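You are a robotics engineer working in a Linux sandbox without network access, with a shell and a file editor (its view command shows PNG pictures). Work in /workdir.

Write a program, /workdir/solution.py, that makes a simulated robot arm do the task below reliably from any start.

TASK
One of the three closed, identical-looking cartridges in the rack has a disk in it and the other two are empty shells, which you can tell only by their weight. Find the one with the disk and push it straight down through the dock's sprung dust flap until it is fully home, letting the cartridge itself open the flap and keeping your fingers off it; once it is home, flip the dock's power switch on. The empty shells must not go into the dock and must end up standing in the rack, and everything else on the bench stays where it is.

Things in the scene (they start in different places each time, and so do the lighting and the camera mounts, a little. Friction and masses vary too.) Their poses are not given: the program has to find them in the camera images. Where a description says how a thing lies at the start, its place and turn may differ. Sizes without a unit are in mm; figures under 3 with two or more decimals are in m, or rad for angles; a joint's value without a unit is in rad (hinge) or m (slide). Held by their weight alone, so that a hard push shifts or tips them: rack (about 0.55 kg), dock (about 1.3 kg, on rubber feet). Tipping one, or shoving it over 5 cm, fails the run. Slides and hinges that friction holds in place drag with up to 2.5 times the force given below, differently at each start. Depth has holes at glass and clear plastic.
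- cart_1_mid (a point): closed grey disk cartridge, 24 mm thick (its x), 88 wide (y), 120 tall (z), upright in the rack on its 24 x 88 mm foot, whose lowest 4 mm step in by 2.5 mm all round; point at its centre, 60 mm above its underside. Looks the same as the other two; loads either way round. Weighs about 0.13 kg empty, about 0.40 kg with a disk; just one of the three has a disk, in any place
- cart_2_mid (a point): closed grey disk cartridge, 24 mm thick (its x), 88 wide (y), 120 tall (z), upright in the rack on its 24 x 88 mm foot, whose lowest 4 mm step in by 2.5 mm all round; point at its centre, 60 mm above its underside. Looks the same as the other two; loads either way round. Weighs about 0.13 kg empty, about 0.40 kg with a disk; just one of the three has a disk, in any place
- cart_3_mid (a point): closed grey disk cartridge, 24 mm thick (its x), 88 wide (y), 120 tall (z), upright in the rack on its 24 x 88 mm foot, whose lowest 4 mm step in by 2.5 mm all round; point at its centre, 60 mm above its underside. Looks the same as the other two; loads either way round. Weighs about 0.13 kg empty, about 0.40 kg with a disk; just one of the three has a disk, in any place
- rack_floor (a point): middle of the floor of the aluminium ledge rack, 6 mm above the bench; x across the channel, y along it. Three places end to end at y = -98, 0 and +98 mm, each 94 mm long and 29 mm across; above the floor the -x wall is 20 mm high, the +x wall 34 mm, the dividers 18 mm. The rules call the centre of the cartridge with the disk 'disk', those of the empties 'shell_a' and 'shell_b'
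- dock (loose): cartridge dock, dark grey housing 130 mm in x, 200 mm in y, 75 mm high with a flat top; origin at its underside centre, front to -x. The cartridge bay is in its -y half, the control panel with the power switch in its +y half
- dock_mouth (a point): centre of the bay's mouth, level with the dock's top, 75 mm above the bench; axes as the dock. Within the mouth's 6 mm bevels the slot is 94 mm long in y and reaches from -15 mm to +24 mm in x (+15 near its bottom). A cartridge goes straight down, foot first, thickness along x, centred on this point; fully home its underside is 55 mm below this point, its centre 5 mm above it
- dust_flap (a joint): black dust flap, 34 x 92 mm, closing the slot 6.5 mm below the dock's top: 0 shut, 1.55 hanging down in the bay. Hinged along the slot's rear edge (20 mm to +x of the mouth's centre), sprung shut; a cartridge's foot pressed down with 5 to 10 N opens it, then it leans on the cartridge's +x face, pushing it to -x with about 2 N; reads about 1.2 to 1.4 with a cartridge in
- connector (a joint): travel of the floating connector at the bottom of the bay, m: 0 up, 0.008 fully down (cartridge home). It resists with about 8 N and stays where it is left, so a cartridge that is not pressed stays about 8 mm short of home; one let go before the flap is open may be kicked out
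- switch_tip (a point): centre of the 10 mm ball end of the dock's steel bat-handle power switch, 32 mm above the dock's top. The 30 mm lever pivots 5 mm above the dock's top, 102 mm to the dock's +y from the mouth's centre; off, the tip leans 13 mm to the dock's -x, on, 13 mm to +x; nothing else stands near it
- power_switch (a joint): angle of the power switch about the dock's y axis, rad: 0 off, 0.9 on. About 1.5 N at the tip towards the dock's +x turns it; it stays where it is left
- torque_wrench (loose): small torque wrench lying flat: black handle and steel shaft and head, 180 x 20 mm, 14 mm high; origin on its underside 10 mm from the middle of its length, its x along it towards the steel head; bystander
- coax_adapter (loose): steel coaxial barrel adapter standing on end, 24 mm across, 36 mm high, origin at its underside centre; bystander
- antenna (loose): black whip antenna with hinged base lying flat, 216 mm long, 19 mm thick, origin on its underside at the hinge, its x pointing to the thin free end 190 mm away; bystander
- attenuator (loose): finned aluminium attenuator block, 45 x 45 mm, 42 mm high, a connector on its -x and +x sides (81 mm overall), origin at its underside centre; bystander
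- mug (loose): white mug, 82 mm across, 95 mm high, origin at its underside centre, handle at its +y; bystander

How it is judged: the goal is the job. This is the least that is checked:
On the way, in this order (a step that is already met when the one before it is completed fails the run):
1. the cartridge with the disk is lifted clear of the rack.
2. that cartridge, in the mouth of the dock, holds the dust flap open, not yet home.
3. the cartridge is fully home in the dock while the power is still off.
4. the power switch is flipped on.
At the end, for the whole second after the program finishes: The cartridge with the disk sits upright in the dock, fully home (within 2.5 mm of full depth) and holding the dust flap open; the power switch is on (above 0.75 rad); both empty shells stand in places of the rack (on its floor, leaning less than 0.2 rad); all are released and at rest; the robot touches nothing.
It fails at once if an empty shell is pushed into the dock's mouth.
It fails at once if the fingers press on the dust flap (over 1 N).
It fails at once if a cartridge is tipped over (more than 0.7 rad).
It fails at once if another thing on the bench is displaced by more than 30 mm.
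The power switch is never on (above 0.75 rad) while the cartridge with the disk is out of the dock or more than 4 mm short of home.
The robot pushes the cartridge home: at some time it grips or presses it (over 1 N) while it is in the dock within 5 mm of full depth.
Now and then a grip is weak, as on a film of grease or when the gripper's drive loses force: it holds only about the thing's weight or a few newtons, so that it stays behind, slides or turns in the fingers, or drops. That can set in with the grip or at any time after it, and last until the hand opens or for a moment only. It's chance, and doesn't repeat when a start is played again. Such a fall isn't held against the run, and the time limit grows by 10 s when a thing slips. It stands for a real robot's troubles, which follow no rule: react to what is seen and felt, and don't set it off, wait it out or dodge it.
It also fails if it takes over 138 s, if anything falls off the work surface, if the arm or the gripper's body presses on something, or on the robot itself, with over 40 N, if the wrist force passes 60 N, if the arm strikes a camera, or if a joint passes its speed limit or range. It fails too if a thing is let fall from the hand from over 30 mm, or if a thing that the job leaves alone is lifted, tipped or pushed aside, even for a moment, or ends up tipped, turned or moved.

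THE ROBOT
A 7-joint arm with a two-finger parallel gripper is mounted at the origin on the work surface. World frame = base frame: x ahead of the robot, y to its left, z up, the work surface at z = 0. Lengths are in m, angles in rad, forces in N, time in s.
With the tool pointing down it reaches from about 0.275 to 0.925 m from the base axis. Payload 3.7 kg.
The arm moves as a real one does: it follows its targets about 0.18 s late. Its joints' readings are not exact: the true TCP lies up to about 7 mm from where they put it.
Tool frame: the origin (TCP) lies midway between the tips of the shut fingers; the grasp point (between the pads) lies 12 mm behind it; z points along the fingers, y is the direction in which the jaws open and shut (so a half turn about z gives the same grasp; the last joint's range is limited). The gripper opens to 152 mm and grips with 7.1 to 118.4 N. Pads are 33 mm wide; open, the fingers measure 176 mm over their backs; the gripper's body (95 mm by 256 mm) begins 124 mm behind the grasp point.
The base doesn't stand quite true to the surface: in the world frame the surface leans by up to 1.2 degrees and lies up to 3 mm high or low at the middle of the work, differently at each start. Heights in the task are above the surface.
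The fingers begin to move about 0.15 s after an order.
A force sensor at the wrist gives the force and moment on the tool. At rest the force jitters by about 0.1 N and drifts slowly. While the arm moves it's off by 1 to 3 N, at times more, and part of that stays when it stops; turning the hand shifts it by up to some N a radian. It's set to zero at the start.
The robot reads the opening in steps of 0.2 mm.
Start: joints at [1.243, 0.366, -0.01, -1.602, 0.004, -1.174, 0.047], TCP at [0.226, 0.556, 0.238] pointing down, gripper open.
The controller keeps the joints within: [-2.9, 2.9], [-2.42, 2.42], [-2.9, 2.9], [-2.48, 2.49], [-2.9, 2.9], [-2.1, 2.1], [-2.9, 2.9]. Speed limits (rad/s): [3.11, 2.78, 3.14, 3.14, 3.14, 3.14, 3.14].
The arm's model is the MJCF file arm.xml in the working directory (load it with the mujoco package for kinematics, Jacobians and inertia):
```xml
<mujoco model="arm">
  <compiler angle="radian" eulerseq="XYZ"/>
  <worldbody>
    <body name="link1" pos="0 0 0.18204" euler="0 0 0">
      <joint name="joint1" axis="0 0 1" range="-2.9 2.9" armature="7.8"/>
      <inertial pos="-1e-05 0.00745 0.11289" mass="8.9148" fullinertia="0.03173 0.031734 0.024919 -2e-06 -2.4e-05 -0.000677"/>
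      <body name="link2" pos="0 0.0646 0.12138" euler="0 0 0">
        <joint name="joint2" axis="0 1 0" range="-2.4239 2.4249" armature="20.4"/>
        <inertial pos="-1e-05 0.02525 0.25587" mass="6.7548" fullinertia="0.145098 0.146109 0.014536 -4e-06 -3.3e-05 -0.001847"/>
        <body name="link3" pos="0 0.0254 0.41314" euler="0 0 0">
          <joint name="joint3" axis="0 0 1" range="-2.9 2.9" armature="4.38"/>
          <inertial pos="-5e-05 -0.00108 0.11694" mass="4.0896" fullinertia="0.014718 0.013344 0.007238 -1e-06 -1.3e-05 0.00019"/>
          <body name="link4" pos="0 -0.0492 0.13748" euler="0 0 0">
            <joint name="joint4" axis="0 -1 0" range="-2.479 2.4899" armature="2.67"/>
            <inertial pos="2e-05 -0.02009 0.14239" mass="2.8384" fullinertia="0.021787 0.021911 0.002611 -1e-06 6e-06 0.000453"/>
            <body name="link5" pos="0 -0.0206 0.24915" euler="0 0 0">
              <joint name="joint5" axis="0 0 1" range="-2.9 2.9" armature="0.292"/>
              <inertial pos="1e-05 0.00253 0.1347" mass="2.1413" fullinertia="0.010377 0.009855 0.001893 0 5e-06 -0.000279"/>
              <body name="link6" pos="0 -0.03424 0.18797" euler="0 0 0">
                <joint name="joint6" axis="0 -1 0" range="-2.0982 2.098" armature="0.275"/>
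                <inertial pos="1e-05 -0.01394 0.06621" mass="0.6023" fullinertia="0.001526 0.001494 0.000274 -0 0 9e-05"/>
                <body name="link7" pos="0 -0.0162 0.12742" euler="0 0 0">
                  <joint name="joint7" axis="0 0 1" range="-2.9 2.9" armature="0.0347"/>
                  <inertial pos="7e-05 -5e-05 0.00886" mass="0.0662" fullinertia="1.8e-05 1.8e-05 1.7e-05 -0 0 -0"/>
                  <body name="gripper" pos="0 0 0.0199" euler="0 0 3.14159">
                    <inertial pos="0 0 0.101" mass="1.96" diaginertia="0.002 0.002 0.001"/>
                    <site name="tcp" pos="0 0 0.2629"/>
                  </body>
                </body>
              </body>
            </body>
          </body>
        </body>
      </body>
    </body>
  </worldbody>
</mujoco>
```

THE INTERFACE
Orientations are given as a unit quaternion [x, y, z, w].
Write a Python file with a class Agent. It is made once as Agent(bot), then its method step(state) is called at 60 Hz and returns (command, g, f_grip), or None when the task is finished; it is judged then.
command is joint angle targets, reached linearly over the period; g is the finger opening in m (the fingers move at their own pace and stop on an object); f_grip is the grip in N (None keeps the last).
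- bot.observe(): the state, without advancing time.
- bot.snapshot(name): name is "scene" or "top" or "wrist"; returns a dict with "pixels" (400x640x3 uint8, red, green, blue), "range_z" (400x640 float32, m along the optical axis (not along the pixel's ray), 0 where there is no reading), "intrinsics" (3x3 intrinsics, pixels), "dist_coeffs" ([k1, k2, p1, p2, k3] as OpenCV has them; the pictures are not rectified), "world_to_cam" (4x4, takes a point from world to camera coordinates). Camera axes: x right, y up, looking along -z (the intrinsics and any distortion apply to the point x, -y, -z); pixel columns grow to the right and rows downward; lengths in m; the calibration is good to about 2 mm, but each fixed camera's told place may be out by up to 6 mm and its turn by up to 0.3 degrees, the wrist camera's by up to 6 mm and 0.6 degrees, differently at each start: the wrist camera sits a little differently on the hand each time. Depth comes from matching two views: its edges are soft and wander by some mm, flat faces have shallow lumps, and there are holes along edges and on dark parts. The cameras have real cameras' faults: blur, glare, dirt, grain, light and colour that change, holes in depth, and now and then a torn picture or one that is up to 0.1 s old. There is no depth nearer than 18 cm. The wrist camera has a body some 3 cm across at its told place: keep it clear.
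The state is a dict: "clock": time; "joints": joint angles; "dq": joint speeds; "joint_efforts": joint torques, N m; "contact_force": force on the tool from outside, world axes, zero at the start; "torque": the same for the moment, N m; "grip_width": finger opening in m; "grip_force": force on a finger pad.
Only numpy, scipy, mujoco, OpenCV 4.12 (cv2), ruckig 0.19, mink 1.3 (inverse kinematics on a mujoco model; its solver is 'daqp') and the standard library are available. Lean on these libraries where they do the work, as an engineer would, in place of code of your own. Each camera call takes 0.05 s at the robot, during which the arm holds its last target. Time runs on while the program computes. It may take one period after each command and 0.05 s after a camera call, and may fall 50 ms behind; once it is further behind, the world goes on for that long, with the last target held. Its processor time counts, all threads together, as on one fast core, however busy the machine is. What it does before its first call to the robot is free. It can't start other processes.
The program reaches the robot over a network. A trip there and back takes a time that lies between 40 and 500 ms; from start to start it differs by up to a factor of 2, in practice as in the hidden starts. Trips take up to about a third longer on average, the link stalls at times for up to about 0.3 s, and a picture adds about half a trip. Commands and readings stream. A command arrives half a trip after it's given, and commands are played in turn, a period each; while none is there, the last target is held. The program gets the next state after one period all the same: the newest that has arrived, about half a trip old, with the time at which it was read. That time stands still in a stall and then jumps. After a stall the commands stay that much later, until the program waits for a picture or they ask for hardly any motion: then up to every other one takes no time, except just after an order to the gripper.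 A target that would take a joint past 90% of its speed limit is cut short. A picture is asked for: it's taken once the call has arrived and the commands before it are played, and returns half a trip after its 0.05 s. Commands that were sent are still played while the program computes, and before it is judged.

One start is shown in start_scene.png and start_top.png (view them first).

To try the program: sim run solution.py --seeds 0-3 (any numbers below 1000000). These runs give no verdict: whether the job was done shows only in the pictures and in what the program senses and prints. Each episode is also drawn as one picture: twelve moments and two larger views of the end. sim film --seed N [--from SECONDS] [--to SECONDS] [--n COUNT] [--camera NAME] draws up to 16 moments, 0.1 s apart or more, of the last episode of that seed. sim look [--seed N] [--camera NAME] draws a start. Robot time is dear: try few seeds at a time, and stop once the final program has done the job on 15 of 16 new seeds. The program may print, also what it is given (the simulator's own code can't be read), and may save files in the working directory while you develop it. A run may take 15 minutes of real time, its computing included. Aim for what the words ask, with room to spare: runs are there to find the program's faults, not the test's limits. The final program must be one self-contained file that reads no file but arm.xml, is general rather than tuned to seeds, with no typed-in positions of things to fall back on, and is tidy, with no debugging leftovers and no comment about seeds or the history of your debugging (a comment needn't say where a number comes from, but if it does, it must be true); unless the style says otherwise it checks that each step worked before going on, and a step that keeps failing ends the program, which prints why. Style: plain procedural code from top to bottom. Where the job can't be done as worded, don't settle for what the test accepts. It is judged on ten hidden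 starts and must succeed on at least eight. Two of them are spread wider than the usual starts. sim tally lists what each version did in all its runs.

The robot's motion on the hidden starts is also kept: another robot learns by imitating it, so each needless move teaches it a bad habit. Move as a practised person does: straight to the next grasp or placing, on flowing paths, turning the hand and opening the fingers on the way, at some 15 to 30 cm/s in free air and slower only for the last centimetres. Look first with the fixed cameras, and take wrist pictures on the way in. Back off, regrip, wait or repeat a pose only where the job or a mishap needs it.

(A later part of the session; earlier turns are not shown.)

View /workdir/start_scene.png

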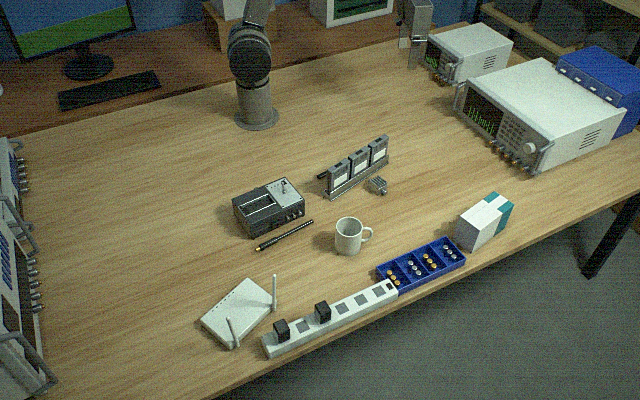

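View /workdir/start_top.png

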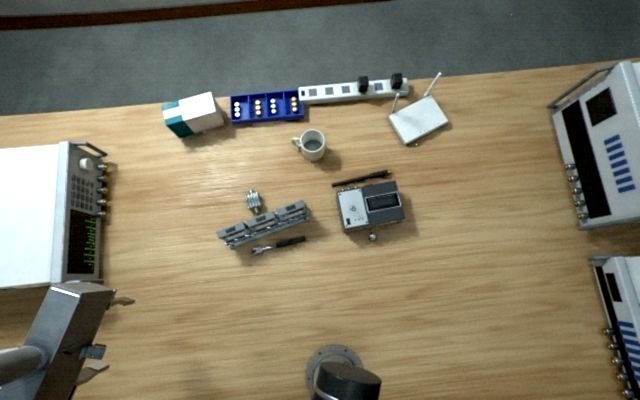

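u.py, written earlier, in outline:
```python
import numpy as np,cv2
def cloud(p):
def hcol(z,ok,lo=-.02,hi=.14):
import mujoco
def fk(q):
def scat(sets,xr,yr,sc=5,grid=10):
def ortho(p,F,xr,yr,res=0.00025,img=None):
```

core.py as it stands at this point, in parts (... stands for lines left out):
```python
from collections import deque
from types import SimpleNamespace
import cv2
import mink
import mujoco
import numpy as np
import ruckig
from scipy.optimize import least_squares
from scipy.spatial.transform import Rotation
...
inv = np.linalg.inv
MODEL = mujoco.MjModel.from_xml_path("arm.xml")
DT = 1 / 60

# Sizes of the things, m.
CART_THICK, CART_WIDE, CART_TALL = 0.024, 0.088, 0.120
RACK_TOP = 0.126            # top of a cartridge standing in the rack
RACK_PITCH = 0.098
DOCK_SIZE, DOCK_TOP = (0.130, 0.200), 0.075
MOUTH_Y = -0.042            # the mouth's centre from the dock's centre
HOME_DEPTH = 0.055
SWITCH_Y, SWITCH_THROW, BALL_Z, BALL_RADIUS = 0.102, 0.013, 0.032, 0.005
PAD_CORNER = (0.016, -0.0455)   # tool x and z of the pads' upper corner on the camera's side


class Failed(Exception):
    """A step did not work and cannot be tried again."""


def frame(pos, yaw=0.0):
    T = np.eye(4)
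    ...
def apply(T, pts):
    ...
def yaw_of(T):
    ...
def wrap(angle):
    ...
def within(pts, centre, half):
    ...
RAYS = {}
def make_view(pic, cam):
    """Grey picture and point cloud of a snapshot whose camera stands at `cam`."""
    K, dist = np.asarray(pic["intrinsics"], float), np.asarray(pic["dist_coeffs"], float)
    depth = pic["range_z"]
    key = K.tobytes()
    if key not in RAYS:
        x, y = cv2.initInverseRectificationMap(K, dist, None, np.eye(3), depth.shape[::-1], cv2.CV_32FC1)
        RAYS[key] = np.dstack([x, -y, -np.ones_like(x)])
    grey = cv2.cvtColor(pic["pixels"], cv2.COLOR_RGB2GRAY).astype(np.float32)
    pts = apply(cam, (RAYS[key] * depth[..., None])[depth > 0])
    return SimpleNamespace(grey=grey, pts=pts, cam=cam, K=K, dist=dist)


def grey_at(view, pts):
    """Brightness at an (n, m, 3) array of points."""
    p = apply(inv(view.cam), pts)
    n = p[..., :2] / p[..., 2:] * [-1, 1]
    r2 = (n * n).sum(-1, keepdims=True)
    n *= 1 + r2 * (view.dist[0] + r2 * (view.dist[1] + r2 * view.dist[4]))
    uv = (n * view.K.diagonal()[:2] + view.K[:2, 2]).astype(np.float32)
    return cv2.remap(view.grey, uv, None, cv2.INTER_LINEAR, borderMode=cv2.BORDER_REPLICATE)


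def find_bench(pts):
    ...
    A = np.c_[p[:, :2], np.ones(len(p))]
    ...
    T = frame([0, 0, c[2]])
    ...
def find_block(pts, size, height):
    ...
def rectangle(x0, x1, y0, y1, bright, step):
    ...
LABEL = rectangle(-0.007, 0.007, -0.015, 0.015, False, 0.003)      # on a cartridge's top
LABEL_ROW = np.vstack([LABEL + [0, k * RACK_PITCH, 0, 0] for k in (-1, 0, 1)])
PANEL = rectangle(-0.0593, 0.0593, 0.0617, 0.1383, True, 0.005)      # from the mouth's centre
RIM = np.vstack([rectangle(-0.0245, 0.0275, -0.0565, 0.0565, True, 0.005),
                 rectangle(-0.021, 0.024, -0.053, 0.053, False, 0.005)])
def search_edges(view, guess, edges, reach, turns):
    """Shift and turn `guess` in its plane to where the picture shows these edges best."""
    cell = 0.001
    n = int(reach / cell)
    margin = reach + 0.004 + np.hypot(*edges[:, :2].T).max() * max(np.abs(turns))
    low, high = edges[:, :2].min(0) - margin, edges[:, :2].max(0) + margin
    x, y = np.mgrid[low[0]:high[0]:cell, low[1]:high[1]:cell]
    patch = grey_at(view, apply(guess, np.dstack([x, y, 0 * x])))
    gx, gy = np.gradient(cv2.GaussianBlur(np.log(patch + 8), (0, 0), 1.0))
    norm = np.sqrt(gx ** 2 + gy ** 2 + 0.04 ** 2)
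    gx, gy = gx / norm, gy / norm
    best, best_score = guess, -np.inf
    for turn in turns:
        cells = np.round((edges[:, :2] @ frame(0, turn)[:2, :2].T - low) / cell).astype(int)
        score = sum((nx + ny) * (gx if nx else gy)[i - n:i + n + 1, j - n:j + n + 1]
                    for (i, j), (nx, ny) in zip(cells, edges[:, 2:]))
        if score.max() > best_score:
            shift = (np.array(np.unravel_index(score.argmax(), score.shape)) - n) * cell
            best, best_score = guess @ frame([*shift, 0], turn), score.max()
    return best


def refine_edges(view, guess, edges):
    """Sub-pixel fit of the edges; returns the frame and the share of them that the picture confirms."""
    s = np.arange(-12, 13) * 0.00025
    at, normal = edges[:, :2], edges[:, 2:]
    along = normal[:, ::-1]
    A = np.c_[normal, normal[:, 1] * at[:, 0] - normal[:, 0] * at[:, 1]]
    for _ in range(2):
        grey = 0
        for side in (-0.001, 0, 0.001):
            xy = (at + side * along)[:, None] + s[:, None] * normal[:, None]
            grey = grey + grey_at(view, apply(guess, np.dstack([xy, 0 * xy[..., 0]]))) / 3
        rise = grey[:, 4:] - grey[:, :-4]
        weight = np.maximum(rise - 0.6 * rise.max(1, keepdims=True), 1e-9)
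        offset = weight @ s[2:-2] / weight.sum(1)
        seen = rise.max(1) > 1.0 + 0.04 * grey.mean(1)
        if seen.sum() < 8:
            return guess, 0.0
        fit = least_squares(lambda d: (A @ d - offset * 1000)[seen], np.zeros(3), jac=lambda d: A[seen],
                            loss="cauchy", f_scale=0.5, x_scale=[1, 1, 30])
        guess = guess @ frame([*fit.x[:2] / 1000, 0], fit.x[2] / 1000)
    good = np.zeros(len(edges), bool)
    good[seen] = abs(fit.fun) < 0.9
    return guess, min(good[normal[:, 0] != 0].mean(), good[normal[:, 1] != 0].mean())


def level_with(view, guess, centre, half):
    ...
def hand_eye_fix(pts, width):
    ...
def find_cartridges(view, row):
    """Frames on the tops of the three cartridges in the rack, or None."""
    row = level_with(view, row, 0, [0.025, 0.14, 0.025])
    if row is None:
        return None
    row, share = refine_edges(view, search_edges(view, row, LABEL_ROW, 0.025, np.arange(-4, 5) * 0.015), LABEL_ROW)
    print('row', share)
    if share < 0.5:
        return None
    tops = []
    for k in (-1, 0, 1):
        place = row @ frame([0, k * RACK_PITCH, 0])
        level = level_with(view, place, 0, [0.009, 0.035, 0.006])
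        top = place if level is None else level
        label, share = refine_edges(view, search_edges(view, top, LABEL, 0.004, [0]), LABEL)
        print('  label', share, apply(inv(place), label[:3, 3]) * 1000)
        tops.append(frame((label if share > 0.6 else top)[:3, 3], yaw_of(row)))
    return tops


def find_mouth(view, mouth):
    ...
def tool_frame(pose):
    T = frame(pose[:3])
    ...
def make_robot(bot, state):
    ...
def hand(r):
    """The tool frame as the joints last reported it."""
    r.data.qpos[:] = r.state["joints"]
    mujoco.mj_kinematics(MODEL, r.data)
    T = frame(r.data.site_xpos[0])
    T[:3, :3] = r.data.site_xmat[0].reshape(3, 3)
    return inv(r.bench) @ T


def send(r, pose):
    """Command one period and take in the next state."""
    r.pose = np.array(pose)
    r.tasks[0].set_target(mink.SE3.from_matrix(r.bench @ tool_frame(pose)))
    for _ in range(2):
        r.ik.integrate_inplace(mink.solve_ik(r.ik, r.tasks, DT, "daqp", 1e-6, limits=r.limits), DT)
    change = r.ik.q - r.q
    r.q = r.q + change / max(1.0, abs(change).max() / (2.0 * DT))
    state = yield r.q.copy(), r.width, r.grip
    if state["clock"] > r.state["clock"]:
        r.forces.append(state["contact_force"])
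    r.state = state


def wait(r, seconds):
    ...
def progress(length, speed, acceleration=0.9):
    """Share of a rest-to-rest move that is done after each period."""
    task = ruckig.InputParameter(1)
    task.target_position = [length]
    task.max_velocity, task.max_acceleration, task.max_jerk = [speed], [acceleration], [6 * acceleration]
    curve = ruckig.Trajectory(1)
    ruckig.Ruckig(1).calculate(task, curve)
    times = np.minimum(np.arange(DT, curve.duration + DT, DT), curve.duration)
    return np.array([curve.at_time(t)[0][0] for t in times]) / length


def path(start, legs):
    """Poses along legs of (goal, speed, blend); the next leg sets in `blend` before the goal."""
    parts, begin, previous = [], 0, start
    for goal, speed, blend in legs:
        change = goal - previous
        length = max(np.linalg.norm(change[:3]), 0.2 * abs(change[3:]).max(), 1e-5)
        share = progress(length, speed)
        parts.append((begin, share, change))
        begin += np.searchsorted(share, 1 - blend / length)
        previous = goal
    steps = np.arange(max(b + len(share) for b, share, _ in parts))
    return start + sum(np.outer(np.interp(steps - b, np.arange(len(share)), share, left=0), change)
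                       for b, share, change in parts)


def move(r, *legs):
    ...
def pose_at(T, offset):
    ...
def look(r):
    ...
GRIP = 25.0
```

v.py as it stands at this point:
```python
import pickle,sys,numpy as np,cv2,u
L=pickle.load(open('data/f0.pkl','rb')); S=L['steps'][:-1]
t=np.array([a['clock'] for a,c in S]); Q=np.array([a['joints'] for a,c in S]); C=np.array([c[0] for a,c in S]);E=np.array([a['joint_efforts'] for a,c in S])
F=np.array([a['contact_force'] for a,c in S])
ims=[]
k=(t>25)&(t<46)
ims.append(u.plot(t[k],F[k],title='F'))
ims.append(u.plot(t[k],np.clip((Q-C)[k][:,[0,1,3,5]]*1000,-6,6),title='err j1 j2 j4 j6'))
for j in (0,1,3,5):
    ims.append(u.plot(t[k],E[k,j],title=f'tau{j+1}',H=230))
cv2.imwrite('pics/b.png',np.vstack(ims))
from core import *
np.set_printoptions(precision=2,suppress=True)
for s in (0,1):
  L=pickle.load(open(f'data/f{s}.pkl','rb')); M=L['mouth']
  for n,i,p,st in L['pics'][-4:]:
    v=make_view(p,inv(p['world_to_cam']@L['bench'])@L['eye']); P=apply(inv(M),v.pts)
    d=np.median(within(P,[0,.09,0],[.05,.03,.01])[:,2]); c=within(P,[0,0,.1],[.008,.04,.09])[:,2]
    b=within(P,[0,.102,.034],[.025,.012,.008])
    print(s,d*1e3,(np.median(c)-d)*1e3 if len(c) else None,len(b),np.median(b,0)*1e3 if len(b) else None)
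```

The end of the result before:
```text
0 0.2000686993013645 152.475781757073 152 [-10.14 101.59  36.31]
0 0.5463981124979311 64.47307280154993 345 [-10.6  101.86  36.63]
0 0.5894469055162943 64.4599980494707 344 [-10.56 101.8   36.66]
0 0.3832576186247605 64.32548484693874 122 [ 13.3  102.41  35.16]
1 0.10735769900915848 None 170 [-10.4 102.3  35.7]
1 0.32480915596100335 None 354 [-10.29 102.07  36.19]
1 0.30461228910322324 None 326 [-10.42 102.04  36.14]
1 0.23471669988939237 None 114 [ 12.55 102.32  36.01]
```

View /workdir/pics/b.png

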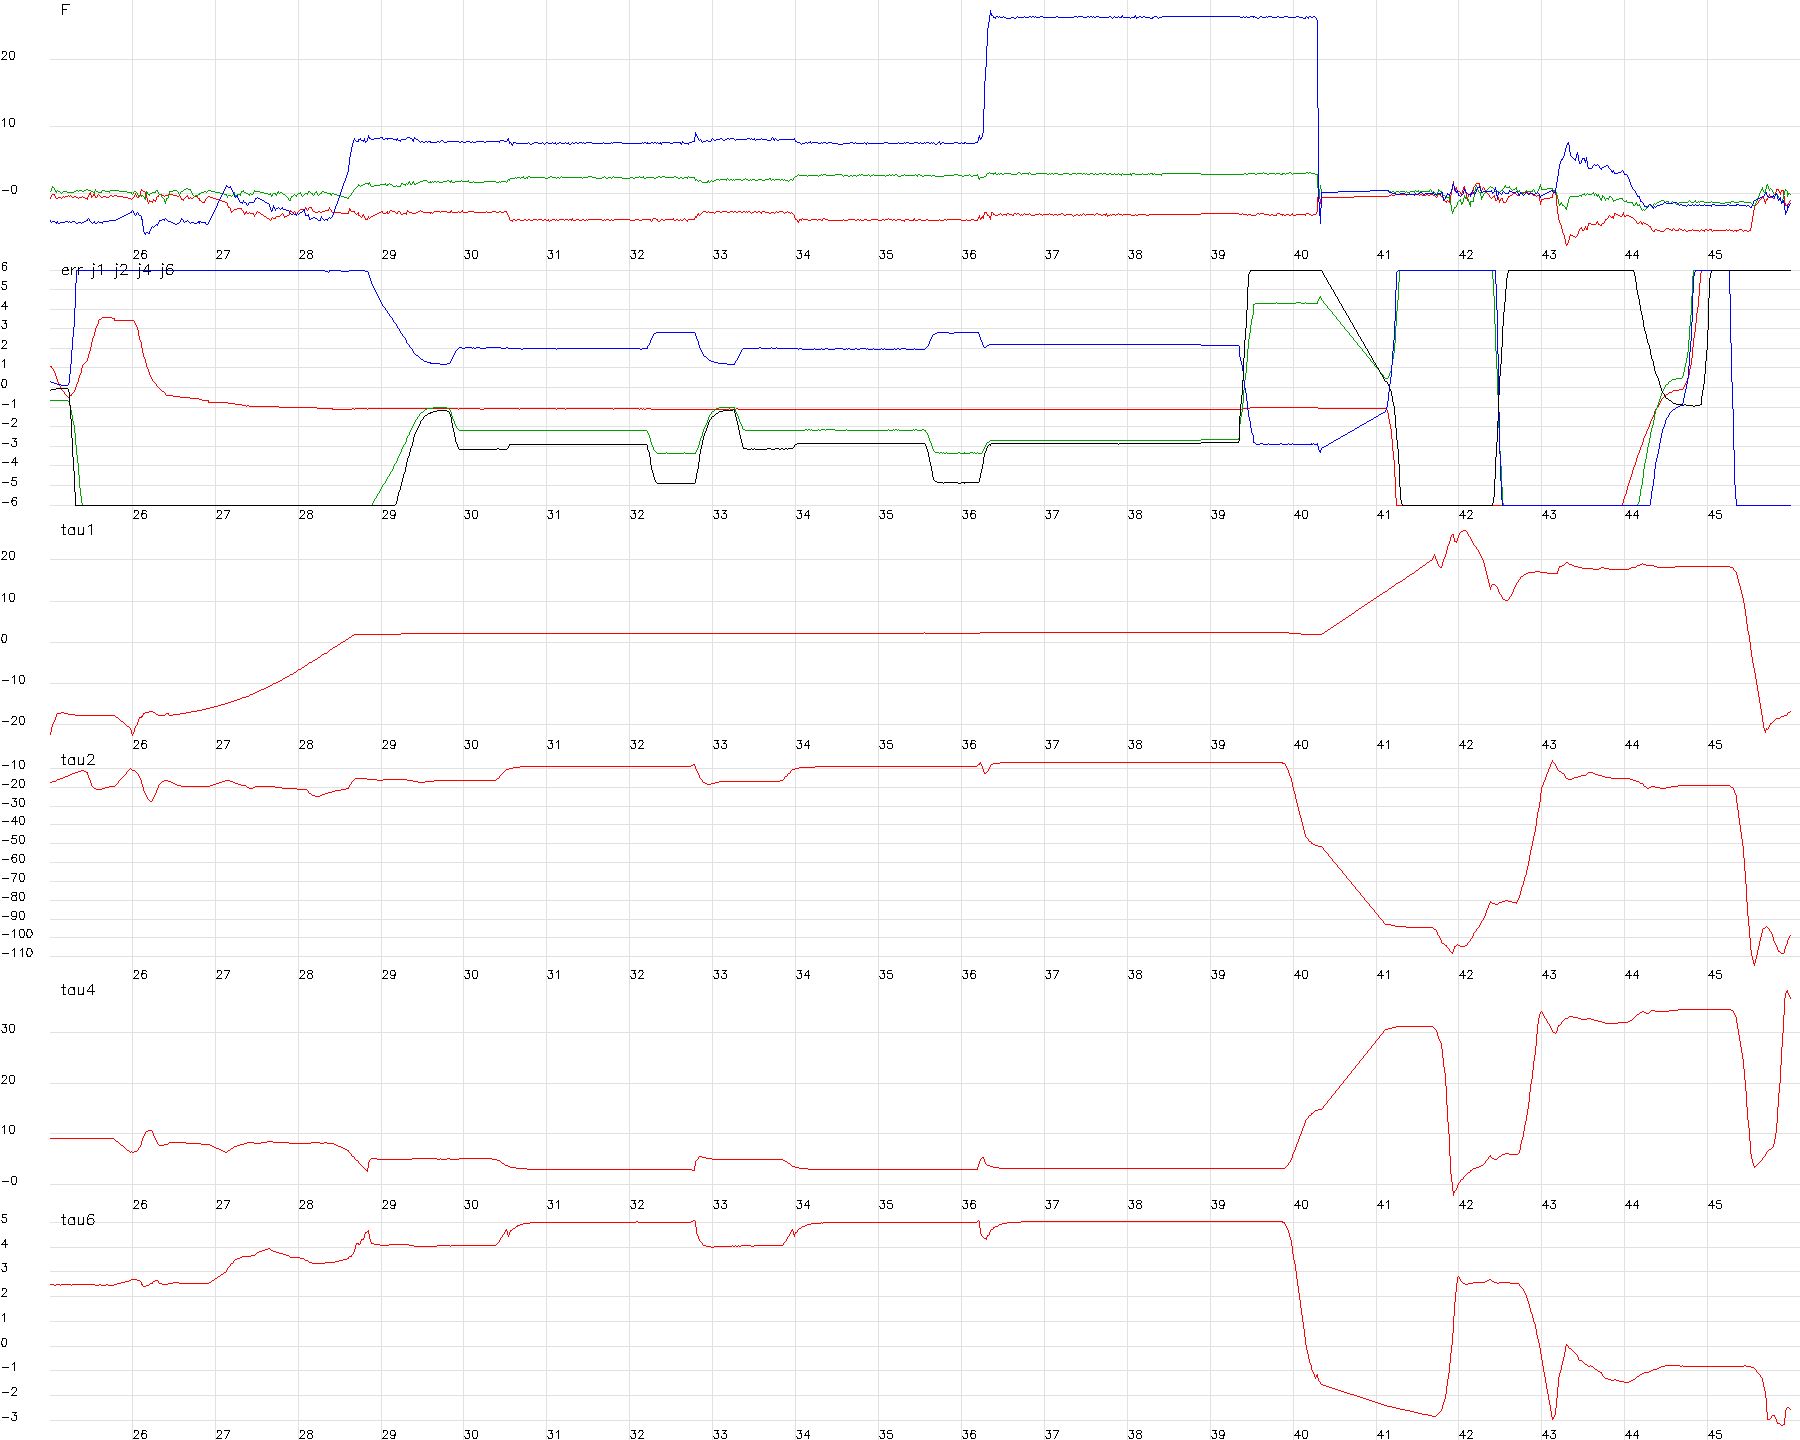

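```bash
cd /workdir; cat > solution.py <<'E'
"""Weigh the cartridges in the rack, load the heavy one into the dock and switch the dock on.

The job is a generator that runs from top to bottom; each `yield` is one command to the robot.
All places are in the bench's frame (z along the surface's normal, zero on the surface).
"""
from collections import deque
from types import SimpleNamespace

import cv2
import mink
import mujoco
import numpy as np
import ruckig
from scipy.optimize import least_squares
from scipy.spatial.transform import Rotation

cv2.setNumThreads(1)
inv = np.linalg.inv
MODEL = mujoco.MjModel.from_xml_path("arm.xml")
DT = 1 / 60

# Sizes, m.
CART_THICK, CART_WIDE, CART_TALL = 0.024, 0.088, 0.120
RACK_TOP, RACK_PITCH = 0.126, 0.098     # height of the cartridges' tops, distance between places
DOCK_SIZE, DOCK_TOP = (0.130, 0.200), 0.075
MOUTH_Y = -0.042                        # the mouth's centre from the dock's centre
FLAP_DEPTH, HOME_DEPTH = 0.0065, 0.055
SWITCH_Y, SWITCH_THROW, BALL_Z, BALL_RADIUS = 0.102, 0.013, 0.032, 0.005
PAD_CORNER = (0.016, -0.0455)           # tool x and z of the pads' upper corner on the camera's side

# Handling.
GRIP = 25.0                             # N; firm, yet a jammed cartridge slides before the wrist overloads
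GRIP_DEPTH = 0.043                      # fingertips below the cartridge's top
STRADDLE = 0.044                        # opening with which the fingers pass along the row
WEIGH_LIFT = 0.008                      # the foot stays between the rack's walls
CARRY_HEIGHT = 0.160                    # of the foot: clears the other cartridges, the mug and the switch
FAST = 0.28                             # m/s in free air
SHELL_WEIGHT, DISK_WEIGHT = (0.6, 1.95), 2.8    # N: range of a shell, least with a disk
TRIES = 4


class Failed(Exception):
    """A step keeps failing; the text says why."""


# ---------------------------------------------------------------- geometry

def frame(pos, yaw=0.0):
    T = np.eye(4)
    T[:2, :2] = [[np.cos(yaw), -np.sin(yaw)], [np.sin(yaw), np.cos(yaw)]]
    T[:3, 3] = pos
    return T


def apply(T, pts):
    return np.asarray(pts) @ T[:3, :3].T + T[:3, 3]


def yaw_of(T):
    return np.arctan2(T[1, 0], T[0, 0])


def wrap(angle):
    return (angle + np.pi) % (2 * np.pi) - np.pi


def within(pts, centre, half):
    """The points inside an axis-aligned box."""
    for axis in range(3):
        pts = pts[abs(pts[:, axis] - centre[axis]) < half[axis]]
    return pts


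def fit_line(a, b, tolerance):
    """Slope and offset of b over a for the largest group of points in line, and which points those are."""
    pairs = np.random.default_rng(0).integers(len(a), size=(2, 60))
    i, j = pairs[:, abs(a[pairs[0]] - a[pairs[1]]) > 0.25 * np.ptp(a)]
    slope = (b[j] - b[i]) / (a[j] - a[i])
    near = abs(b - b[i, None] - slope[:, None] * (a - a[i, None])) < tolerance
    near = near[near.sum(1).argmax()] if len(i) else np.ones(len(a), bool)
    return *np.polyfit(a[near], b[near], 1), near


# ---------------------------------------------------------------- pictures

RAYS = {}


def make_view(pic, cam):
    """Grey picture and point cloud of a snapshot whose camera stands at `cam`."""
    K, dist = np.asarray(pic["intrinsics"], float), np.asarray(pic["dist_coeffs"], float)
    depth = pic["range_z"]
    key = K.tobytes()
    if key not in RAYS:
        x, y = cv2.initInverseRectificationMap(K, dist, None, np.eye(3), depth.shape[::-1], cv2.CV_32FC1)
        RAYS[key] = np.dstack([x, -y, -np.ones_like(x)])
    grey = cv2.cvtColor(pic["pixels"], cv2.COLOR_RGB2GRAY).astype(np.float32)
    pts = apply(cam, (RAYS[key] * depth[..., None])[depth > 0])
    return SimpleNamespace(grey=grey, pts=pts, cam=cam, K=K, dist=dist)


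def grey_at(view, pts):
    """Brightness at an (n, m, 3) array of points."""
    p = apply(inv(view.cam), pts)
    n = p[..., :2] / p[..., 2:] * [-1, 1]
    r2 = (n * n).sum(-1, keepdims=True)
    n *= 1 + r2 * (view.dist[0] + r2 * (view.dist[1] + r2 * view.dist[4]))
    uv = (n * view.K.diagonal()[:2] + view.K[:2, 2]).astype(np.float32)
    return cv2.remap(view.grey, uv, None, cv2.INTER_LINEAR, borderMode=cv2.BORDER_REPLICATE)


def find_bench(pts):
    """Frame of the work surface in the world, or None."""
    reach = np.hypot(pts[:, 0], pts[:, 1])
    p = pts[(reach > 0.25) & (reach < 0.85) & (pts[:, 0] > 0.15) & (abs(pts[:, 2]) < 0.04)][::5]
    if len(p) < 500:
        return None
    A = np.c_[p[:, :2], np.ones(len(p))]
    keep = np.ones(len(p), bool)
    for tolerance in (0.015, 0.008, 0.005, 0.005):
        c = np.linalg.lstsq(A[keep], p[keep, 2], rcond=None)[0]
        keep = abs(A @ c - p[:, 2]) < tolerance
    T = frame([0, 0, c[2]])
    T[:3, :3] = Rotation.align_vectors([[-c[0], -c[1], 1]], [[0, 0, 1]])[0].as_matrix()
    return T


def find_block(pts, size, height):
    """Frame on the flat top of this size and height, y along its length, or None."""
    cell, corner, shape = 0.006, np.array([0.1, -0.75]), (150, 250)
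    pts = pts[pts[:, 2] > height - 0.013]
    ij = np.floor((pts[:, :2] - corner) / cell).astype(int)
    ok = ((ij >= 0) & (ij < shape)).all(1)
    top = np.full(shape, -1.0)
    np.maximum.at(top, tuple(ij[ok].T), pts[ok, 2])
    level = (abs(top - height) < 0.013).astype(np.uint8)
    level = cv2.morphologyEx(level, cv2.MORPH_CLOSE, np.ones((3, 3)))
    level = cv2.morphologyEx(level, cv2.MORPH_OPEN, np.ones((int(size[0] / cell / 6) * 2 + 1,) * 2))
    best, best_error = None, 0.05
    for outline in cv2.findContours(level, cv2.RETR_EXTERNAL, cv2.CHAIN_APPROX_SIMPLE)[0]:
        (j, i), (a, b), angle = cv2.minAreaRect(outline)
        error = abs(np.sort([a + 1, b + 1]) * cell - size).sum()
        if error < best_error:
            yaw = wrap(-2 * np.radians(angle if a > b else angle + 90)) / 2
            best, best_error = frame([*(corner + (np.array([i, j]) + 0.5) * cell), height], yaw), error
    if best is None:
        return None
    p = within(apply(inv(best), pts), [0, 0, 0], [size[0] / 2 + 0.015, size[1] / 2 + 0.02, 0.013])
    return best @ frame([*np.percentile(p[:, :2], [2, 98], axis=0).mean(0), 0])


def find_dock(pts):
    """Rough frame of the dock's mouth, or None. The bay is in the half whose middle lies lower."""
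    dock = find_block(pts, DOCK_SIZE, DOCK_TOP)
    if dock is None:
        return None
    local = apply(inv(dock), pts)
    halves = [within(local, [0, y, 0.01], [0.018, 0.035, 0.035])[:, 2] for y in (MOUTH_Y, -MOUTH_Y)]
    if min(map(len, halves)) < 20:
        return None
    return dock @ frame(0, np.pi * (halves[0].mean() > halves[1].mean())) @ frame([0, MOUTH_Y, 0])


def rectangle(x0, x1, y0, y1, bright, step):
    """Rows of (x, y, direction in which it gets brighter) along the sides of a bright or dark rectangle."""
    xs, ys = (np.linspace(a + 0.002, b - 0.002, int((b - a) / step)) for a, b in ((x0, x1), (y0, y1)))
    s = 1 if bright else -1
    return np.array([(x, y, n, 0) for x, n in ((x0, s), (x1, -s)) for y in ys]
                    + [(x, y, 0, n) for y, n in ((y0, s), (y1, -s)) for x in xs])


# Markings as measured in wrist pictures: the dark label in the middle of a cartridge's top; from the
# mouth's centre, the dock's bright panel and the end of the bay's bright rim that a held cartridge leaves in view.
LABEL = rectangle(-0.007, 0.007, -0.015, 0.015, False, 0.003)
LABEL_ROW = np.vstack([LABEL + [0, k * RACK_PITCH, 0, 0] for k in (-1, 0, 1)])
PANEL = rectangle(-0.0593, 0.0593, 0.0617, 0.1383, True, 0.005)
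RIM = np.vstack([rectangle(-0.0243, 0.0273, -0.0563, 0.0563, True, 0.003),
                 rectangle(-0.021, 0.024, -0.053, 0.053, False, 0.003)])
RIM = RIM[RIM[:, 1] > 0.02]


def search_edges(view, guess, edges, reach, turns):
    """Shift and turn `guess` in its plane to where the picture shows these edges best."""
    cell = 0.001
    n = int(reach / cell)
    margin = reach + 0.004 + np.hypot(*edges[:, :2].T).max() * max(np.abs(turns))
    low, high = edges[:, :2].min(0) - margin, edges[:, :2].max(0) + margin
    x, y = np.mgrid[low[0]:high[0]:cell, low[1]:high[1]:cell]
    patch = grey_at(view, apply(guess, np.dstack([x, y, 0 * x])))
    gx, gy = np.gradient(cv2.GaussianBlur(np.log(patch + 8), (0, 0), 1.0))
    norm = np.sqrt(gx ** 2 + gy ** 2 + 0.04 ** 2)
    gx, gy = gx / norm, gy / norm
    best, best_score = guess, -np.inf
    for turn in turns:
        cells = np.round((edges[:, :2] @ frame(0, turn)[:2, :2].T - low) / cell).astype(int)
        score = sum((nx + ny) * (gx if nx else gy)[i - n:i + n + 1, j - n:j + n + 1]
                    for (i, j), (nx, ny) in zip(cells, edges[:, 2:]))
        if score.max() > best_score:
            shift = (np.array(np.unravel_index(score.argmax(), score.shape)) - n) * cell
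            best, best_score = guess @ frame([*shift, 0], turn), score.max()
    return best


def refine_edges(view, guess, edges):
    """Sub-pixel fit of the edges; returns the frame and the share of them that the picture confirms."""
    s = np.arange(-12, 13) * 0.00025
    at, normal = edges[:, :2], edges[:, 2:]
    A = np.c_[normal, normal[:, 1] * at[:, 0] - normal[:, 0] * at[:, 1]]
    for _ in range(2):
        grey = 0
        for side in (-0.001, 0, 0.001):
            xy = (at + side * normal[:, ::-1])[:, None] + s[:, None] * normal[:, None]
            grey = grey + grey_at(view, apply(guess, np.dstack([xy, 0 * xy[..., 0]]))) / 3
        rise = grey[:, 4:] - grey[:, :-4]
        weight = np.maximum(rise - 0.6 * rise.max(1, keepdims=True), 1e-9)
        offset_mm = 1000 * weight @ s[2:-2] / weight.sum(1)
        seen = rise.max(1) > 1.0 + 0.03 * grey.mean(1)
        if seen.sum() < 8:
            return guess, 0.0
        fit = least_squares(lambda d: A[seen] @ d - offset_mm[seen], np.zeros(3), jac=lambda d: A[seen],
                            loss="cauchy", f_scale=0.5, x_scale=[1, 1, 30])
        guess = guess @ frame([*fit.x[:2] / 1000, 0], fit.x[2] / 1000)
    good = np.zeros(len(edges), bool)
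    good[seen] = abs(fit.fun) < 1.0
    return guess, min(good[normal[:, 0] != 0].mean(), good[normal[:, 1] != 0].mean())


def fit_edges(view, guess, edges, reach, turns=(0,)):
    return refine_edges(view, search_edges(view, guess, edges, reach, turns), edges)


def face_height(view, T, centre, half):
    """Height in frame T of the largest level face within a box, or None."""
    z = within(apply(inv(T), view.pts), centre, half)[:, 2]
    if len(z) < 60:
        return None
    counts, bins = np.histogram(z, np.arange(z.min(), z.max() + 0.004, 0.002))
    return np.median(z[abs(z - bins[counts.argmax()] - 0.001) < 0.003])


def hand_eye_fix(pts, width):
    """Motion that puts the open finger pads, as seen in the tool frame, where they really are, or None."""
    pts = within(pts, [0, 0, -0.035], [0.03, 0.11, 0.03])
    corners = []
    for side in (1, -1):
        p = pts * [1, side, 1]
        face = within(p, [0, width / 2, -0.024], [0.007, 0.014, 0.011])
        if len(face) < 30:
            return None
        y = np.median(face[:, 1])
        flank = within(p, [PAD_CORNER[0], y + 0.007, -0.034], [0.012, 0.003, 0.014])
        if len(flank) < 15:
            return None
        x = np.median(flank[:, 0])
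        step = within(p, [x - PAD_CORNER[0], y + 0.0015, PAD_CORNER[1]], [0.012, 0.0007, 0.010])
        if len(step) < 15:
            return None
        corners.append([x, side * y, np.median(step[:, 2])])
    span = np.subtract(*corners)
    if abs(span - [0, width, 0]).max() > 0.004:
        return None
    fix = np.eye(4)
    fix[:3, :3] = Rotation.align_vectors([[0, 1, 0]], [span])[0].as_matrix()
    fix[:3, 3] = [PAD_CORNER[0], 0, PAD_CORNER[1]] - apply(fix, np.mean(corners, 0))
    return fix


def find_cartridges(view, row):
    """Frames on the tops of the three cartridges in the rack, or None."""
    z = face_height(view, row, [0, 0, 0], [0.025, 0.14, 0.025])
    if z is None:
        return None
    row, share = fit_edges(view, row @ frame([0, 0, z]), LABEL_ROW, 0.025, np.arange(-5, 6) * 0.015)
    if share < 0.6:
        return None
    tops = []
    for k in (-1, 0, 1):
        top = row @ frame([0, k * RACK_PITCH, 0])
        top = top @ frame([0, 0, face_height(view, top, [0, 0, 0], [0.009, 0.04, 0.006]) or 0])
        label, share = fit_edges(view, top, LABEL, 0.004)
        tops.append(frame((label if share > 0.7 else top)[:3, 3], yaw_of(row)))
    return tops


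def find_mouth(view, mouth):
    """Frame of the dock's mouth from the panel and the rim, or None."""
    z = face_height(view, mouth, [0, 0.05, 0], [0.05, 0.05, 0.025])
    if z is None:
        return None
    edges = np.vstack([PANEL, RIM])
    mouth, share = fit_edges(view, mouth @ frame([0, 0, z]), edges, 0.025, np.arange(-5, 6) * 0.02)
    return mouth if share > 0.6 else None


def find_held(view):
    """Frame, relative to the tool, on the top of the cartridge between the fingers, or None."""
    pts = within(apply(inv(view.tool), view.pts), [0.02, 0, 0.02], [0.06, 0.008, 0.09])
    p = within(pts, [0.005, 0, -0.03], [0.025, 0.008, 0.04])
    if len(p) < 150:
        return None
    slope, z, _ = fit_line(p[:, 0], p[:, 2], 0.001)
    top = frame([0, 0, z])
    top[:3, :3] = Rotation.from_euler("YXZ", [-np.arctan(slope), np.pi, -np.pi / 2]).as_matrix()
    label, share = fit_edges(view, view.tool @ top, LABEL, 0.018)
    if share > 0.6:
        top[:3, 3] = apply(inv(view.tool), label[:3, 3])
    # The long narrow side that faces the camera shows the lean better than the top does.
    side = within(apply(inv(top), pts), [0, CART_WIDE / 2, -0.06], [0.008, 0.007, 0.048])
    if len(side) > 60 and np.ptp(side[:, 2]) > 0.05:
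        slope, y, _ = fit_line(side[:, 2], side[:, 1], 0.0006)
        nudge = frame([0, y - CART_WIDE / 2, 0])
        nudge[:3, :3] = Rotation.from_euler("x", -np.arctan(slope)).as_matrix()
        return top @ nudge
    return top if share > 0.6 else None


def find_seating(view, mouth):
    """How far the cartridge in the bay is short of home (infinite if its top is too near to see), or None."""
    dock = face_height(view, mouth, [0, 0.08, 0], [0.05, 0.04, 0.01])
    top = face_height(view, mouth, [0, 0.005, 0.09], [0.008, 0.03, 0.035])
    if dock is None:
        return None
    return np.inf if top is None else top - dock - (CART_TALL - HOME_DEPTH)


def find_ball(view, mouth):
    """Place of the switch's ball along the dock's x, or None."""
    p = within(apply(inv(mouth), view.pts), [0, SWITCH_Y, BALL_Z + 0.004], [0.024, 0.01, 0.006])
    return np.median(p[:, 0]) if len(p) >= 12 else None


# ---------------------------------------------------------------- motion
# A pose is (x, y, z, yaw, pitch) of the TCP. At pitch 0 the hand points down; pitch turns it about the jaws' axis.

def tool_frame(pose):
    T = frame(pose[:3])
    T[:3, :3] = Rotation.from_euler("ZYX", [pose[3], pose[4], np.pi]).as_matrix()
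    return T


def pose_of(tool):
    """Pose of a tool frame, its yaw counted so that the last joint stays in range."""
    yaw, pitch, _ = Rotation.from_matrix(tool[:3, :3]).as_euler("ZYX")
    bearing = np.arctan2(tool[1, 3], tool[0, 3])
    return np.r_[tool[:3, 3], bearing + wrap(yaw - bearing), pitch]


def pose_at(T, x=0.0, y=0.0, z=0.0):
    """Hand pointing down at a point of frame T, jaws along its x, camera on its +y side."""
    return pose_of(T @ tool_frame([x, y, z, np.pi / 2, 0]))


def at_height(pose, z):
    return np.r_[pose[:2], z, pose[3:]]


def make_robot(bot, state):
    r = SimpleNamespace(bot=bot, state=state, history=deque([state], 600), data=mujoco.MjData(MODEL),
                        q=np.array(state["joints"]), width=state["grip_width"], pose=None, bench=None,
                        mount=None, eye_fix=None, heading=np.zeros(7), old_heading=np.zeros(7))
    r.ik = mink.Configuration(MODEL, r.q)
    r.tasks = [mink.FrameTask("tcp", "site", 1.0, 0.5), mink.PostureTask(MODEL, [0, 0, 0.01, 0, 0, 0, 0])]
    r.tasks[1].set_target(np.zeros(7))
    r.limits = [mink.ConfigurationLimit(MODEL, min_distance_from_limits=0.04)]
    return r


def hand(r):
    """The tool frame as the joints last reported it."""
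    r.data.qpos[:] = r.state["joints"]
    mujoco.mj_kinematics(MODEL, r.data)
    T = frame(r.data.site_xpos[0])
    T[:3, :3] = r.data.site_xmat[0].reshape(3, 3)
    return inv(r.bench) @ T


def force(r, samples=3):
    return np.mean([s["contact_force"] for s in list(r.history)[-samples:]], 0)


def holding(r):
    return abs(r.state["grip_width"] - CART_THICK) < 0.004


def send(r, pose):
    """Command one period and take in the next state."""
    r.pose = np.array(pose)
    r.tasks[0].set_target(mink.SE3.from_matrix(r.bench @ tool_frame(pose)))
    for _ in range(2):
        r.ik.integrate_inplace(mink.solve_ik(r.ik, r.tasks, DT, "daqp", 1e-6, limits=r.limits), DT)
    change = r.ik.q - r.q
    change /= max(1.0, abs(change).max() / (2.0 * DT))
    r.q = r.q + change
    # A joint that reverses sticks until its servo has wound up; a fading lead frees it at once.
    r.heading = np.clip(r.heading + change / 0.0007, -1, 1)
    r.old_heading += (r.heading - r.old_heading) * DT / 0.27
    r.state = yield r.q + 0.0045 * (r.heading - r.old_heading), r.width, GRIP
    if r.state["clock"] > r.history[-1]["clock"]:
        r.history.append(r.state)


def wait(r, seconds):
    for _ in range(round(seconds / DT)):
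        yield from send(r, r.pose)


def settle(r, tolerance=0.002):
    """Hold still until the readings show the arm at rest at its target."""
    for _ in range(round(2.0 / DT)):
        yield from send(r, r.pose)
        if np.linalg.norm(hand(r)[:3, 3] - r.pose[:3]) < tolerance and abs(r.state["dq"]).max() < 0.012:
            return


def progress(length, speed):
    """Share of a rest-to-rest move that is done after each period."""
    task = ruckig.InputParameter(1)
    task.target_position = [length]
    task.max_velocity, task.max_acceleration, task.max_jerk = [speed], [0.9], [5.0]
    curve = ruckig.Trajectory(1)
    ruckig.Ruckig(1).calculate(task, curve)
    times = np.minimum(np.arange(DT, curve.duration + DT, DT), curve.duration)
    return np.array([curve.at_time(t)[0][0] for t in times]) / length


def path(start, legs):
    """Poses along legs of (goal, speed, blend); the next leg sets in `blend` before the goal."""
    parts, begin, previous = [], 0, start
    for goal, speed, blend in legs:
        change = goal - previous
        length = max(np.linalg.norm(change[:3]), 0.2 * abs(change[3:]).max(), 1e-5)
        share = progress(length, speed)
        parts.append((begin, share, change))
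        begin += np.searchsorted(share, 1 - blend / length)
        previous = goal
    steps = np.arange(max(b + len(share) for b, share, _ in parts))
    return start + sum(np.outer(np.interp(steps - b, np.arange(len(share)), share, left=0), change)
                       for b, share, change in parts)


def move(r, *legs, stop=lambda: False):
    """Follow the legs; returns False if `stop` cut the move short."""
    for pose in path(r.pose, legs):
        yield from send(r, pose)
        if stop():
            return False
    return True


def move_freely(r, *legs):
    """A move on which the hand should touch nothing."""
    if not (yield from move(r, *legs, stop=lambda: np.linalg.norm(force(r)) > 20)):
        yield from move(r, (pose_of(hand(r)), FAST, 0))
        raise Failed("the hand ran into something")


def look(r, find, what, pause=0.4):
    """What `find` makes of a wrist picture, taken once the arm has caught up with its commands."""
    for _ in range(TRIES):
        yield from wait(r, pause)
        pause = 0.1
        pic = r.bot.snapshot("wrist")
        r.state = r.bot.observe()
        if abs(r.state["dq"]).max() > 0.03:
            continue
        cam = inv(pic["world_to_cam"] @ r.bench)
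        if r.eye_fix is None:
            # The first picture shows the open fingers, and so how the camera really sits on the hand.
            r.mount = inv(hand(r)) @ cam
            fix = hand_eye_fix(make_view(pic, r.mount).pts, r.state["grip_width"])
            if fix is None:
                continue
            r.eye_fix = inv(r.mount) @ fix @ r.mount
        view = make_view(pic, cam @ r.eye_fix)
        view.tool = cam @ inv(r.mount)
        found = find(view)
        if found is not None:
            return found
    raise Failed(f"the wrist camera cannot make out {what}")


# ---------------------------------------------------------------- the job

def survey(r):
    """Bench, row of cartridges and dock's mouth from the fixed cameras."""
    row = mouth = None
    for camera in ("top", "top", "scene", "top", "scene"):
        pic = r.bot.snapshot(camera)
        pts = make_view(pic, inv(pic["world_to_cam"])).pts
        bench = find_bench(pts)
        if bench is None:
            continue
        if r.bench is None:
            r.bench = bench
        pts = apply(inv(bench), pts)
        if row is None:
            row = find_block(pts, (CART_THICK, CART_WIDE + 2 * RACK_PITCH), RACK_TOP)
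        if mouth is None:
            mouth = find_dock(pts)
        if row is not None and mouth is not None:
            # A cartridge loads either way round: take it the way that needs less turning.
            turns = [abs(pose_at(row @ frame(0, a))[3] - pose_at(mouth)[3]) for a in (0, np.pi)]
            return row @ frame(0, np.pi * np.argmin(turns)), mouth
    raise Failed("the fixed cameras do not show the " + ("rack" if row is None else "dock"))


def grip_and_weigh(r):
    """Grip the cartridge between the fingers, lift it a little and return its weight."""
    yield from wait(r, 0.15)
    r.width = 0.0
    yield from wait(r, 0.3)
    yield from move(r, (at_height(r.pose, r.pose[2] + WEIGH_LIFT), 0.05, 0))
    yield from settle(r)
    yield from wait(r, 0.2)
    if not holding(r):
        raise Failed("the fingers closed on no cartridge")
    empty = [s["contact_force"][2] for s in r.history if s["grip_width"] > CART_THICK + 0.008]
    return np.mean(empty[-8:]) - force(r, 10)[2]


def set_down(r):
    yield from move(r, (at_height(r.pose, r.pose[2] - WEIGH_LIFT), 0.05, 0))
    yield from wait(r, 0.15)
    r.width = STRADDLE
    yield from wait(r, 0.2)


def weigh(r):
    """Weight of the cartridge between the fingers: a heavy one stays in the hand, a shell is set down again."""
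    for _ in range(TRIES):
        weight = yield from grip_and_weigh(r)
        print(f"cartridge weighs {weight:.2f} N")
        if weight > DISK_WEIGHT:
            return weight
        yield from set_down(r)
        if SHELL_WEIGHT[0] < weight < SHELL_WEIGHT[1]:
            return weight
        print("that is neither shell nor disk, so it slipped: gripping again")
    raise Failed("a cartridge gives no clear weight")


def pick_disk(r, tops, mouth):
    """Weigh the middle cartridge, then the ends, the one nearer the dock last; returns the heavy one's place."""
    ends = sorted((0, 2), key=lambda k: -np.linalg.norm(tops[k][:2, 3] - mouth[:2, 3]))
    r.width = STRADDLE
    yield from move_freely(r, (pose_at(tops[1], z=0.03), FAST, 0.03), (pose_at(tops[1], z=-GRIP_DEPTH), 0.15, 0))
    order, at = [1, *ends], 1
    for _ in range(2):
        weights = {}
        for k in order:
            if k != at:
                yield from move_freely(r, (pose_at(tops[k], z=-GRIP_DEPTH), 0.22, 0))
            at, weights[k] = k, (yield from weigh(r))
            if weights[k] > DISK_WEIGHT:
                return tops[k]
        # Three shells: the heavy one slipped. Its reading is likely to be the one that stands out.
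        order.sort(key=lambda k: -abs(weights[k] - np.median(list(weights.values()))))
    raise Failed("no cartridge is heavy enough to hold a disk")


def carry(r, mouth):
    """Lift the cartridge and take it over the mouth; returns False if it is lost on the way."""
    over = pose_at(mouth, z=0.045 + CART_TALL - GRIP_DEPTH)
    z = CARRY_HEIGHT + CART_TALL - GRIP_DEPTH
    arrived = yield from move(r, (at_height(r.pose, z), 0.25, 0.04), (at_height(over, z), FAST, 0.05), (over, 0.15, 0),
                              stop=lambda: not holding(r))
    return arrived


def push_home(r, mouth, held, press):
    """Take the held cartridge straight down the bay, aiming `press` beyond home; returns False if it jams."""
    def foot_at(z):
        return pose_of(mouth @ frame([0, 0, z + CART_TALL]) @ inv(held))

    def jammed():
        return force(r)[2] > 25 and hand(r)[2, 3] > foot_at(0.012 - HOME_DEPTH)[2]

    legs = [(foot_at(0.014), 0.15, 0.004), (foot_at(0.010 - HOME_DEPTH), 0.05, 0.003), (foot_at(-HOME_DEPTH - press), 0.025, 0)]
    return (yield from move(r, *(leg for leg in legs if leg[0][2] < r.pose[2]), stop=jammed))


def regrip_in_bay(r, mouth, short):
    """Loosen the fingers, still caging the cartridge, and take it at its top again; returns how it is held."""
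    r.width = CART_THICK + 0.008
    yield from wait(r, 0.3)
    if np.isinf(short):
        yield from move(r, (pose_at(mouth, z=CART_TALL - FLAP_DEPTH - GRIP_DEPTH), 0.1, 0))
        short = yield from look(r, lambda view: find_seating(view, mouth), "the cartridge in the bay")
        if np.isinf(short):
            raise Failed("the cartridge is not in the bay")
    top = mouth @ frame([0, 0, CART_TALL - HOME_DEPTH + short])
    yield from move(r, (pose_at(top, z=-GRIP_DEPTH), 0.1, 0))
    yield from wait(r, 0.15)
    r.width = 0.0
    yield from wait(r, 0.3)
    return inv(tool_frame(r.pose)) @ top


def load(r, mouth, held):
    """Push the cartridge in until the camera shows it home."""
    press = 0.003
    for _ in range(TRIES):
        if not (yield from push_home(r, mouth, held, press)):
            raise Failed("jam")
        short = yield from look(r, lambda view: find_seating(view, mouth), "the cartridge in the bay")
        print(f"cartridge is {1000 * short:.1f} mm short of home")
        if short < 0.0012:
            return
        if force(r)[2] > 12:
            press = min(press + 0.001, 0.005)
        held = yield from regrip_in_bay(r, mouth, short)
    raise Failed("the cartridge does not go home")


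def switch_on(r, mouth):
    """Let go, slide the open fingers along to either side of the lever and push it over with one pad."""
    r.width, z = 0.056, BALL_Z - 0.008
    yield from wait(r, 0.2)
    x_on = SWITCH_THROW - BALL_RADIUS + r.width / 2
    for attempt in range(3):
        yield from move(r, (pose_at(mouth, 0, SWITCH_Y, z), 0.2, 0.004),
                        (pose_at(mouth, x_on + 0.001 + 0.0015 * attempt, SWITCH_Y, z), 0.045, 0))
        yield from wait(r, 0.25)
        yield from move(r, (pose_at(mouth, x_on - 0.008, SWITCH_Y, z), 0.1, 0.005),
                        (pose_at(mouth, SWITCH_THROW, SWITCH_Y, 0.11), 0.22, 0))
        ball = yield from look(r, lambda view: find_ball(view, mouth), "the switch")
        print(f"switch tip is at {1000 * ball:.1f} mm")
        if ball > SWITCH_THROW - 0.003:
            return
    raise Failed("the switch does not go over")


def job(bot, state):
    r = make_robot(bot, state)
    row, mouth = survey(r)
    r.pose = pose_of(hand(r))
    yield from move_freely(r, (pose_at(row, y=-0.008, z=0.095), FAST, 0))
    tops = yield from look(r, lambda view: find_cartridges(view, row), "the cartridges")
    place = yield from pick_disk(r, tops, mouth)
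    if not (yield from carry(r, mouth)):
        raise Failed("lost")

    def both(view):
        found = find_mouth(view, mouth), find_held(view)
        return None if any(f is None for f in found) else found
    mouth, held = yield from look(r, both, "the dock and the held cartridge")
    print('held', held[:3, 3].round(4) * 1000, np.degrees(held[0, 2]).round(2), force(r))
    yield from load(r, mouth, held)
    yield from switch_on(r, mouth)
    print("done: the cartridge is home and the power is on")


class Agent:
    def __init__(self, bot):
        self.bot, self.job = bot, None

    def step(self, state):
        try:
            if self.job is None:
                self.job = job(self.bot, state)
                return next(self.job)
            return self.job.send(state)
        except StopIteration:
            return None
        except Failed as why:
            print("stopped:", why)
            return None
E
cat > v.py <<'E'
import pickle
from solution import *
import u
np.set_printoptions(precision=2,suppress=True)
L=pickle.load(open('data/f0.pkl','rb')); M=L['mouth']
n,i,p,st=L['pics'][1]; mount=inv(p['world_to_cam']@u.fk(st['joints']))
for n,i,p,st in L['pics'][2:]:
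    cam=inv(p['world_to_cam']@L['bench']); v=make_view(p,cam@L['eye']); v.tool=cam@inv(mount)
    h=find_held(v); m=find_mouth(v,M)
    print(None if h is None else h*[1,1,1,1000], None if m is None else (inv(M)@m)[:3,3]*1e3, find_seating(v,M), find_ball(v,M))
print(inv(tool_frame(pose_at(M,z=-.043)))@M)
for s in range(4):
    o=pickle.load(open(f'data/s{s}.pkl','rb'))
    for k in ('top','scene'):
      for p in o[k]:
        v=make_view(p,inv(p['world_to_cam'])); B=find_bench(v.pts); Q=apply(inv(B),v.pts)
        print(s,k,[None if T is None else np.r_[T[:2,3]*1e3,np.degrees(yaw_of(T))] for T in (find_block(Q,(.024,.284),.126),find_dock(Q))])
E
python v.py
```

```text
[[   0.      1.      0.     -0.24]
 [   1.     -0.     -0.     -0.38]
 [  -0.      0.     -1.    -44.85]
 [   0.      0.      0.   1000.  ]] None None None
[[   0.      1.      0.     -0.15]
 [   1.     -0.     -0.     -0.38]
 [  -0.      0.     -1.    -44.96]
 [   0.      0.      0.   1000.  ]] [ 0.4   0.14 -0.08] inf -0.010499799867137144
[[   0.      1.     -0.01   -0.28]
 [   1.     -0.     -0.      0.04]
 [  -0.     -0.01   -1.    -45.17]
 [   0.      0.      0.   1000.  ]] None -0.00037777321834539523 -0.010659832194778895
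[[   0.      1.     -0.01   -2.33]
 [   1.     -0.     -0.     -1.09]
 [  -0.     -0.01   -1.    -45.48]
 [   0.      0.      0.   1000.  ]] None -0.0003787706783102418 -0.010835463635034542
None [0.48 0.03 0.3 ] -0.0005674927736622759 0.01332220047164795
[[-0.    1.    0.   -0.  ]
 [ 1.    0.    0.    0.  ]
 [ 0.    0.   -1.   -0.04]
 [ 0.    0.    0.    1.  ]]
0 top [array([615.09, 131.27, -15.26]), array([ 540.29, -290.29,    7.43])]
0 top [array([615.23, 131.16, -16.39]), array([ 538.88, -291.  ,    5.44])]
0 scene [array([609.83, 133.19, -17.53]), array([ 535.33, -290.7 ,    5.19])]
0 scene [array([610.69, 132.92, -16.5 ]), array([ 534.07, -292.14,    3.37])]
1 top [array([ 596.24, -126.21,   14.62]), array([468.58, 112.77,  -4.97])]
1 top [array([ 597.03, -125.64,   14.74]), array([472.02, 114.21,   0.  ])]
1 scene [array([ 605.86, -140.09,   15.07]), array([481.63, 101.73,   0.  ])]
1 scene [None, array([481.13, 101.77,   0.  ])]
2 top [array([579.46, 177.  , -13.24]), array([ 454.31, -313.16,  -14.04])]
2 top [array([580.05, 177.89, -13.13]), array([ 454.07, -312.82,  -14.04])]
2 scene [array([578.2 , 181.31, -12.34]), array([ 453.86, -308.29,  -14.04])]
2 scene [array([577.58, 179.66, -12.09]), array([ 456.74, -309.03,   -9.46])]
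3 top [array([ 523.18, -300.87,    1.33]), array([548.13, 206.76, -10.78])]
3 top [array([ 522.94, -300.55,    2.49]), array([547.67, 206.34, -10.3 ])]
3 scene [array([ 530.12, -302.49,    2.6 ]), array([552.62, 205.51,  -8.75])]
3 scene [array([ 530.19, -304.05,    3.18]), array([552.57, 206.25,  -7.13])]
```

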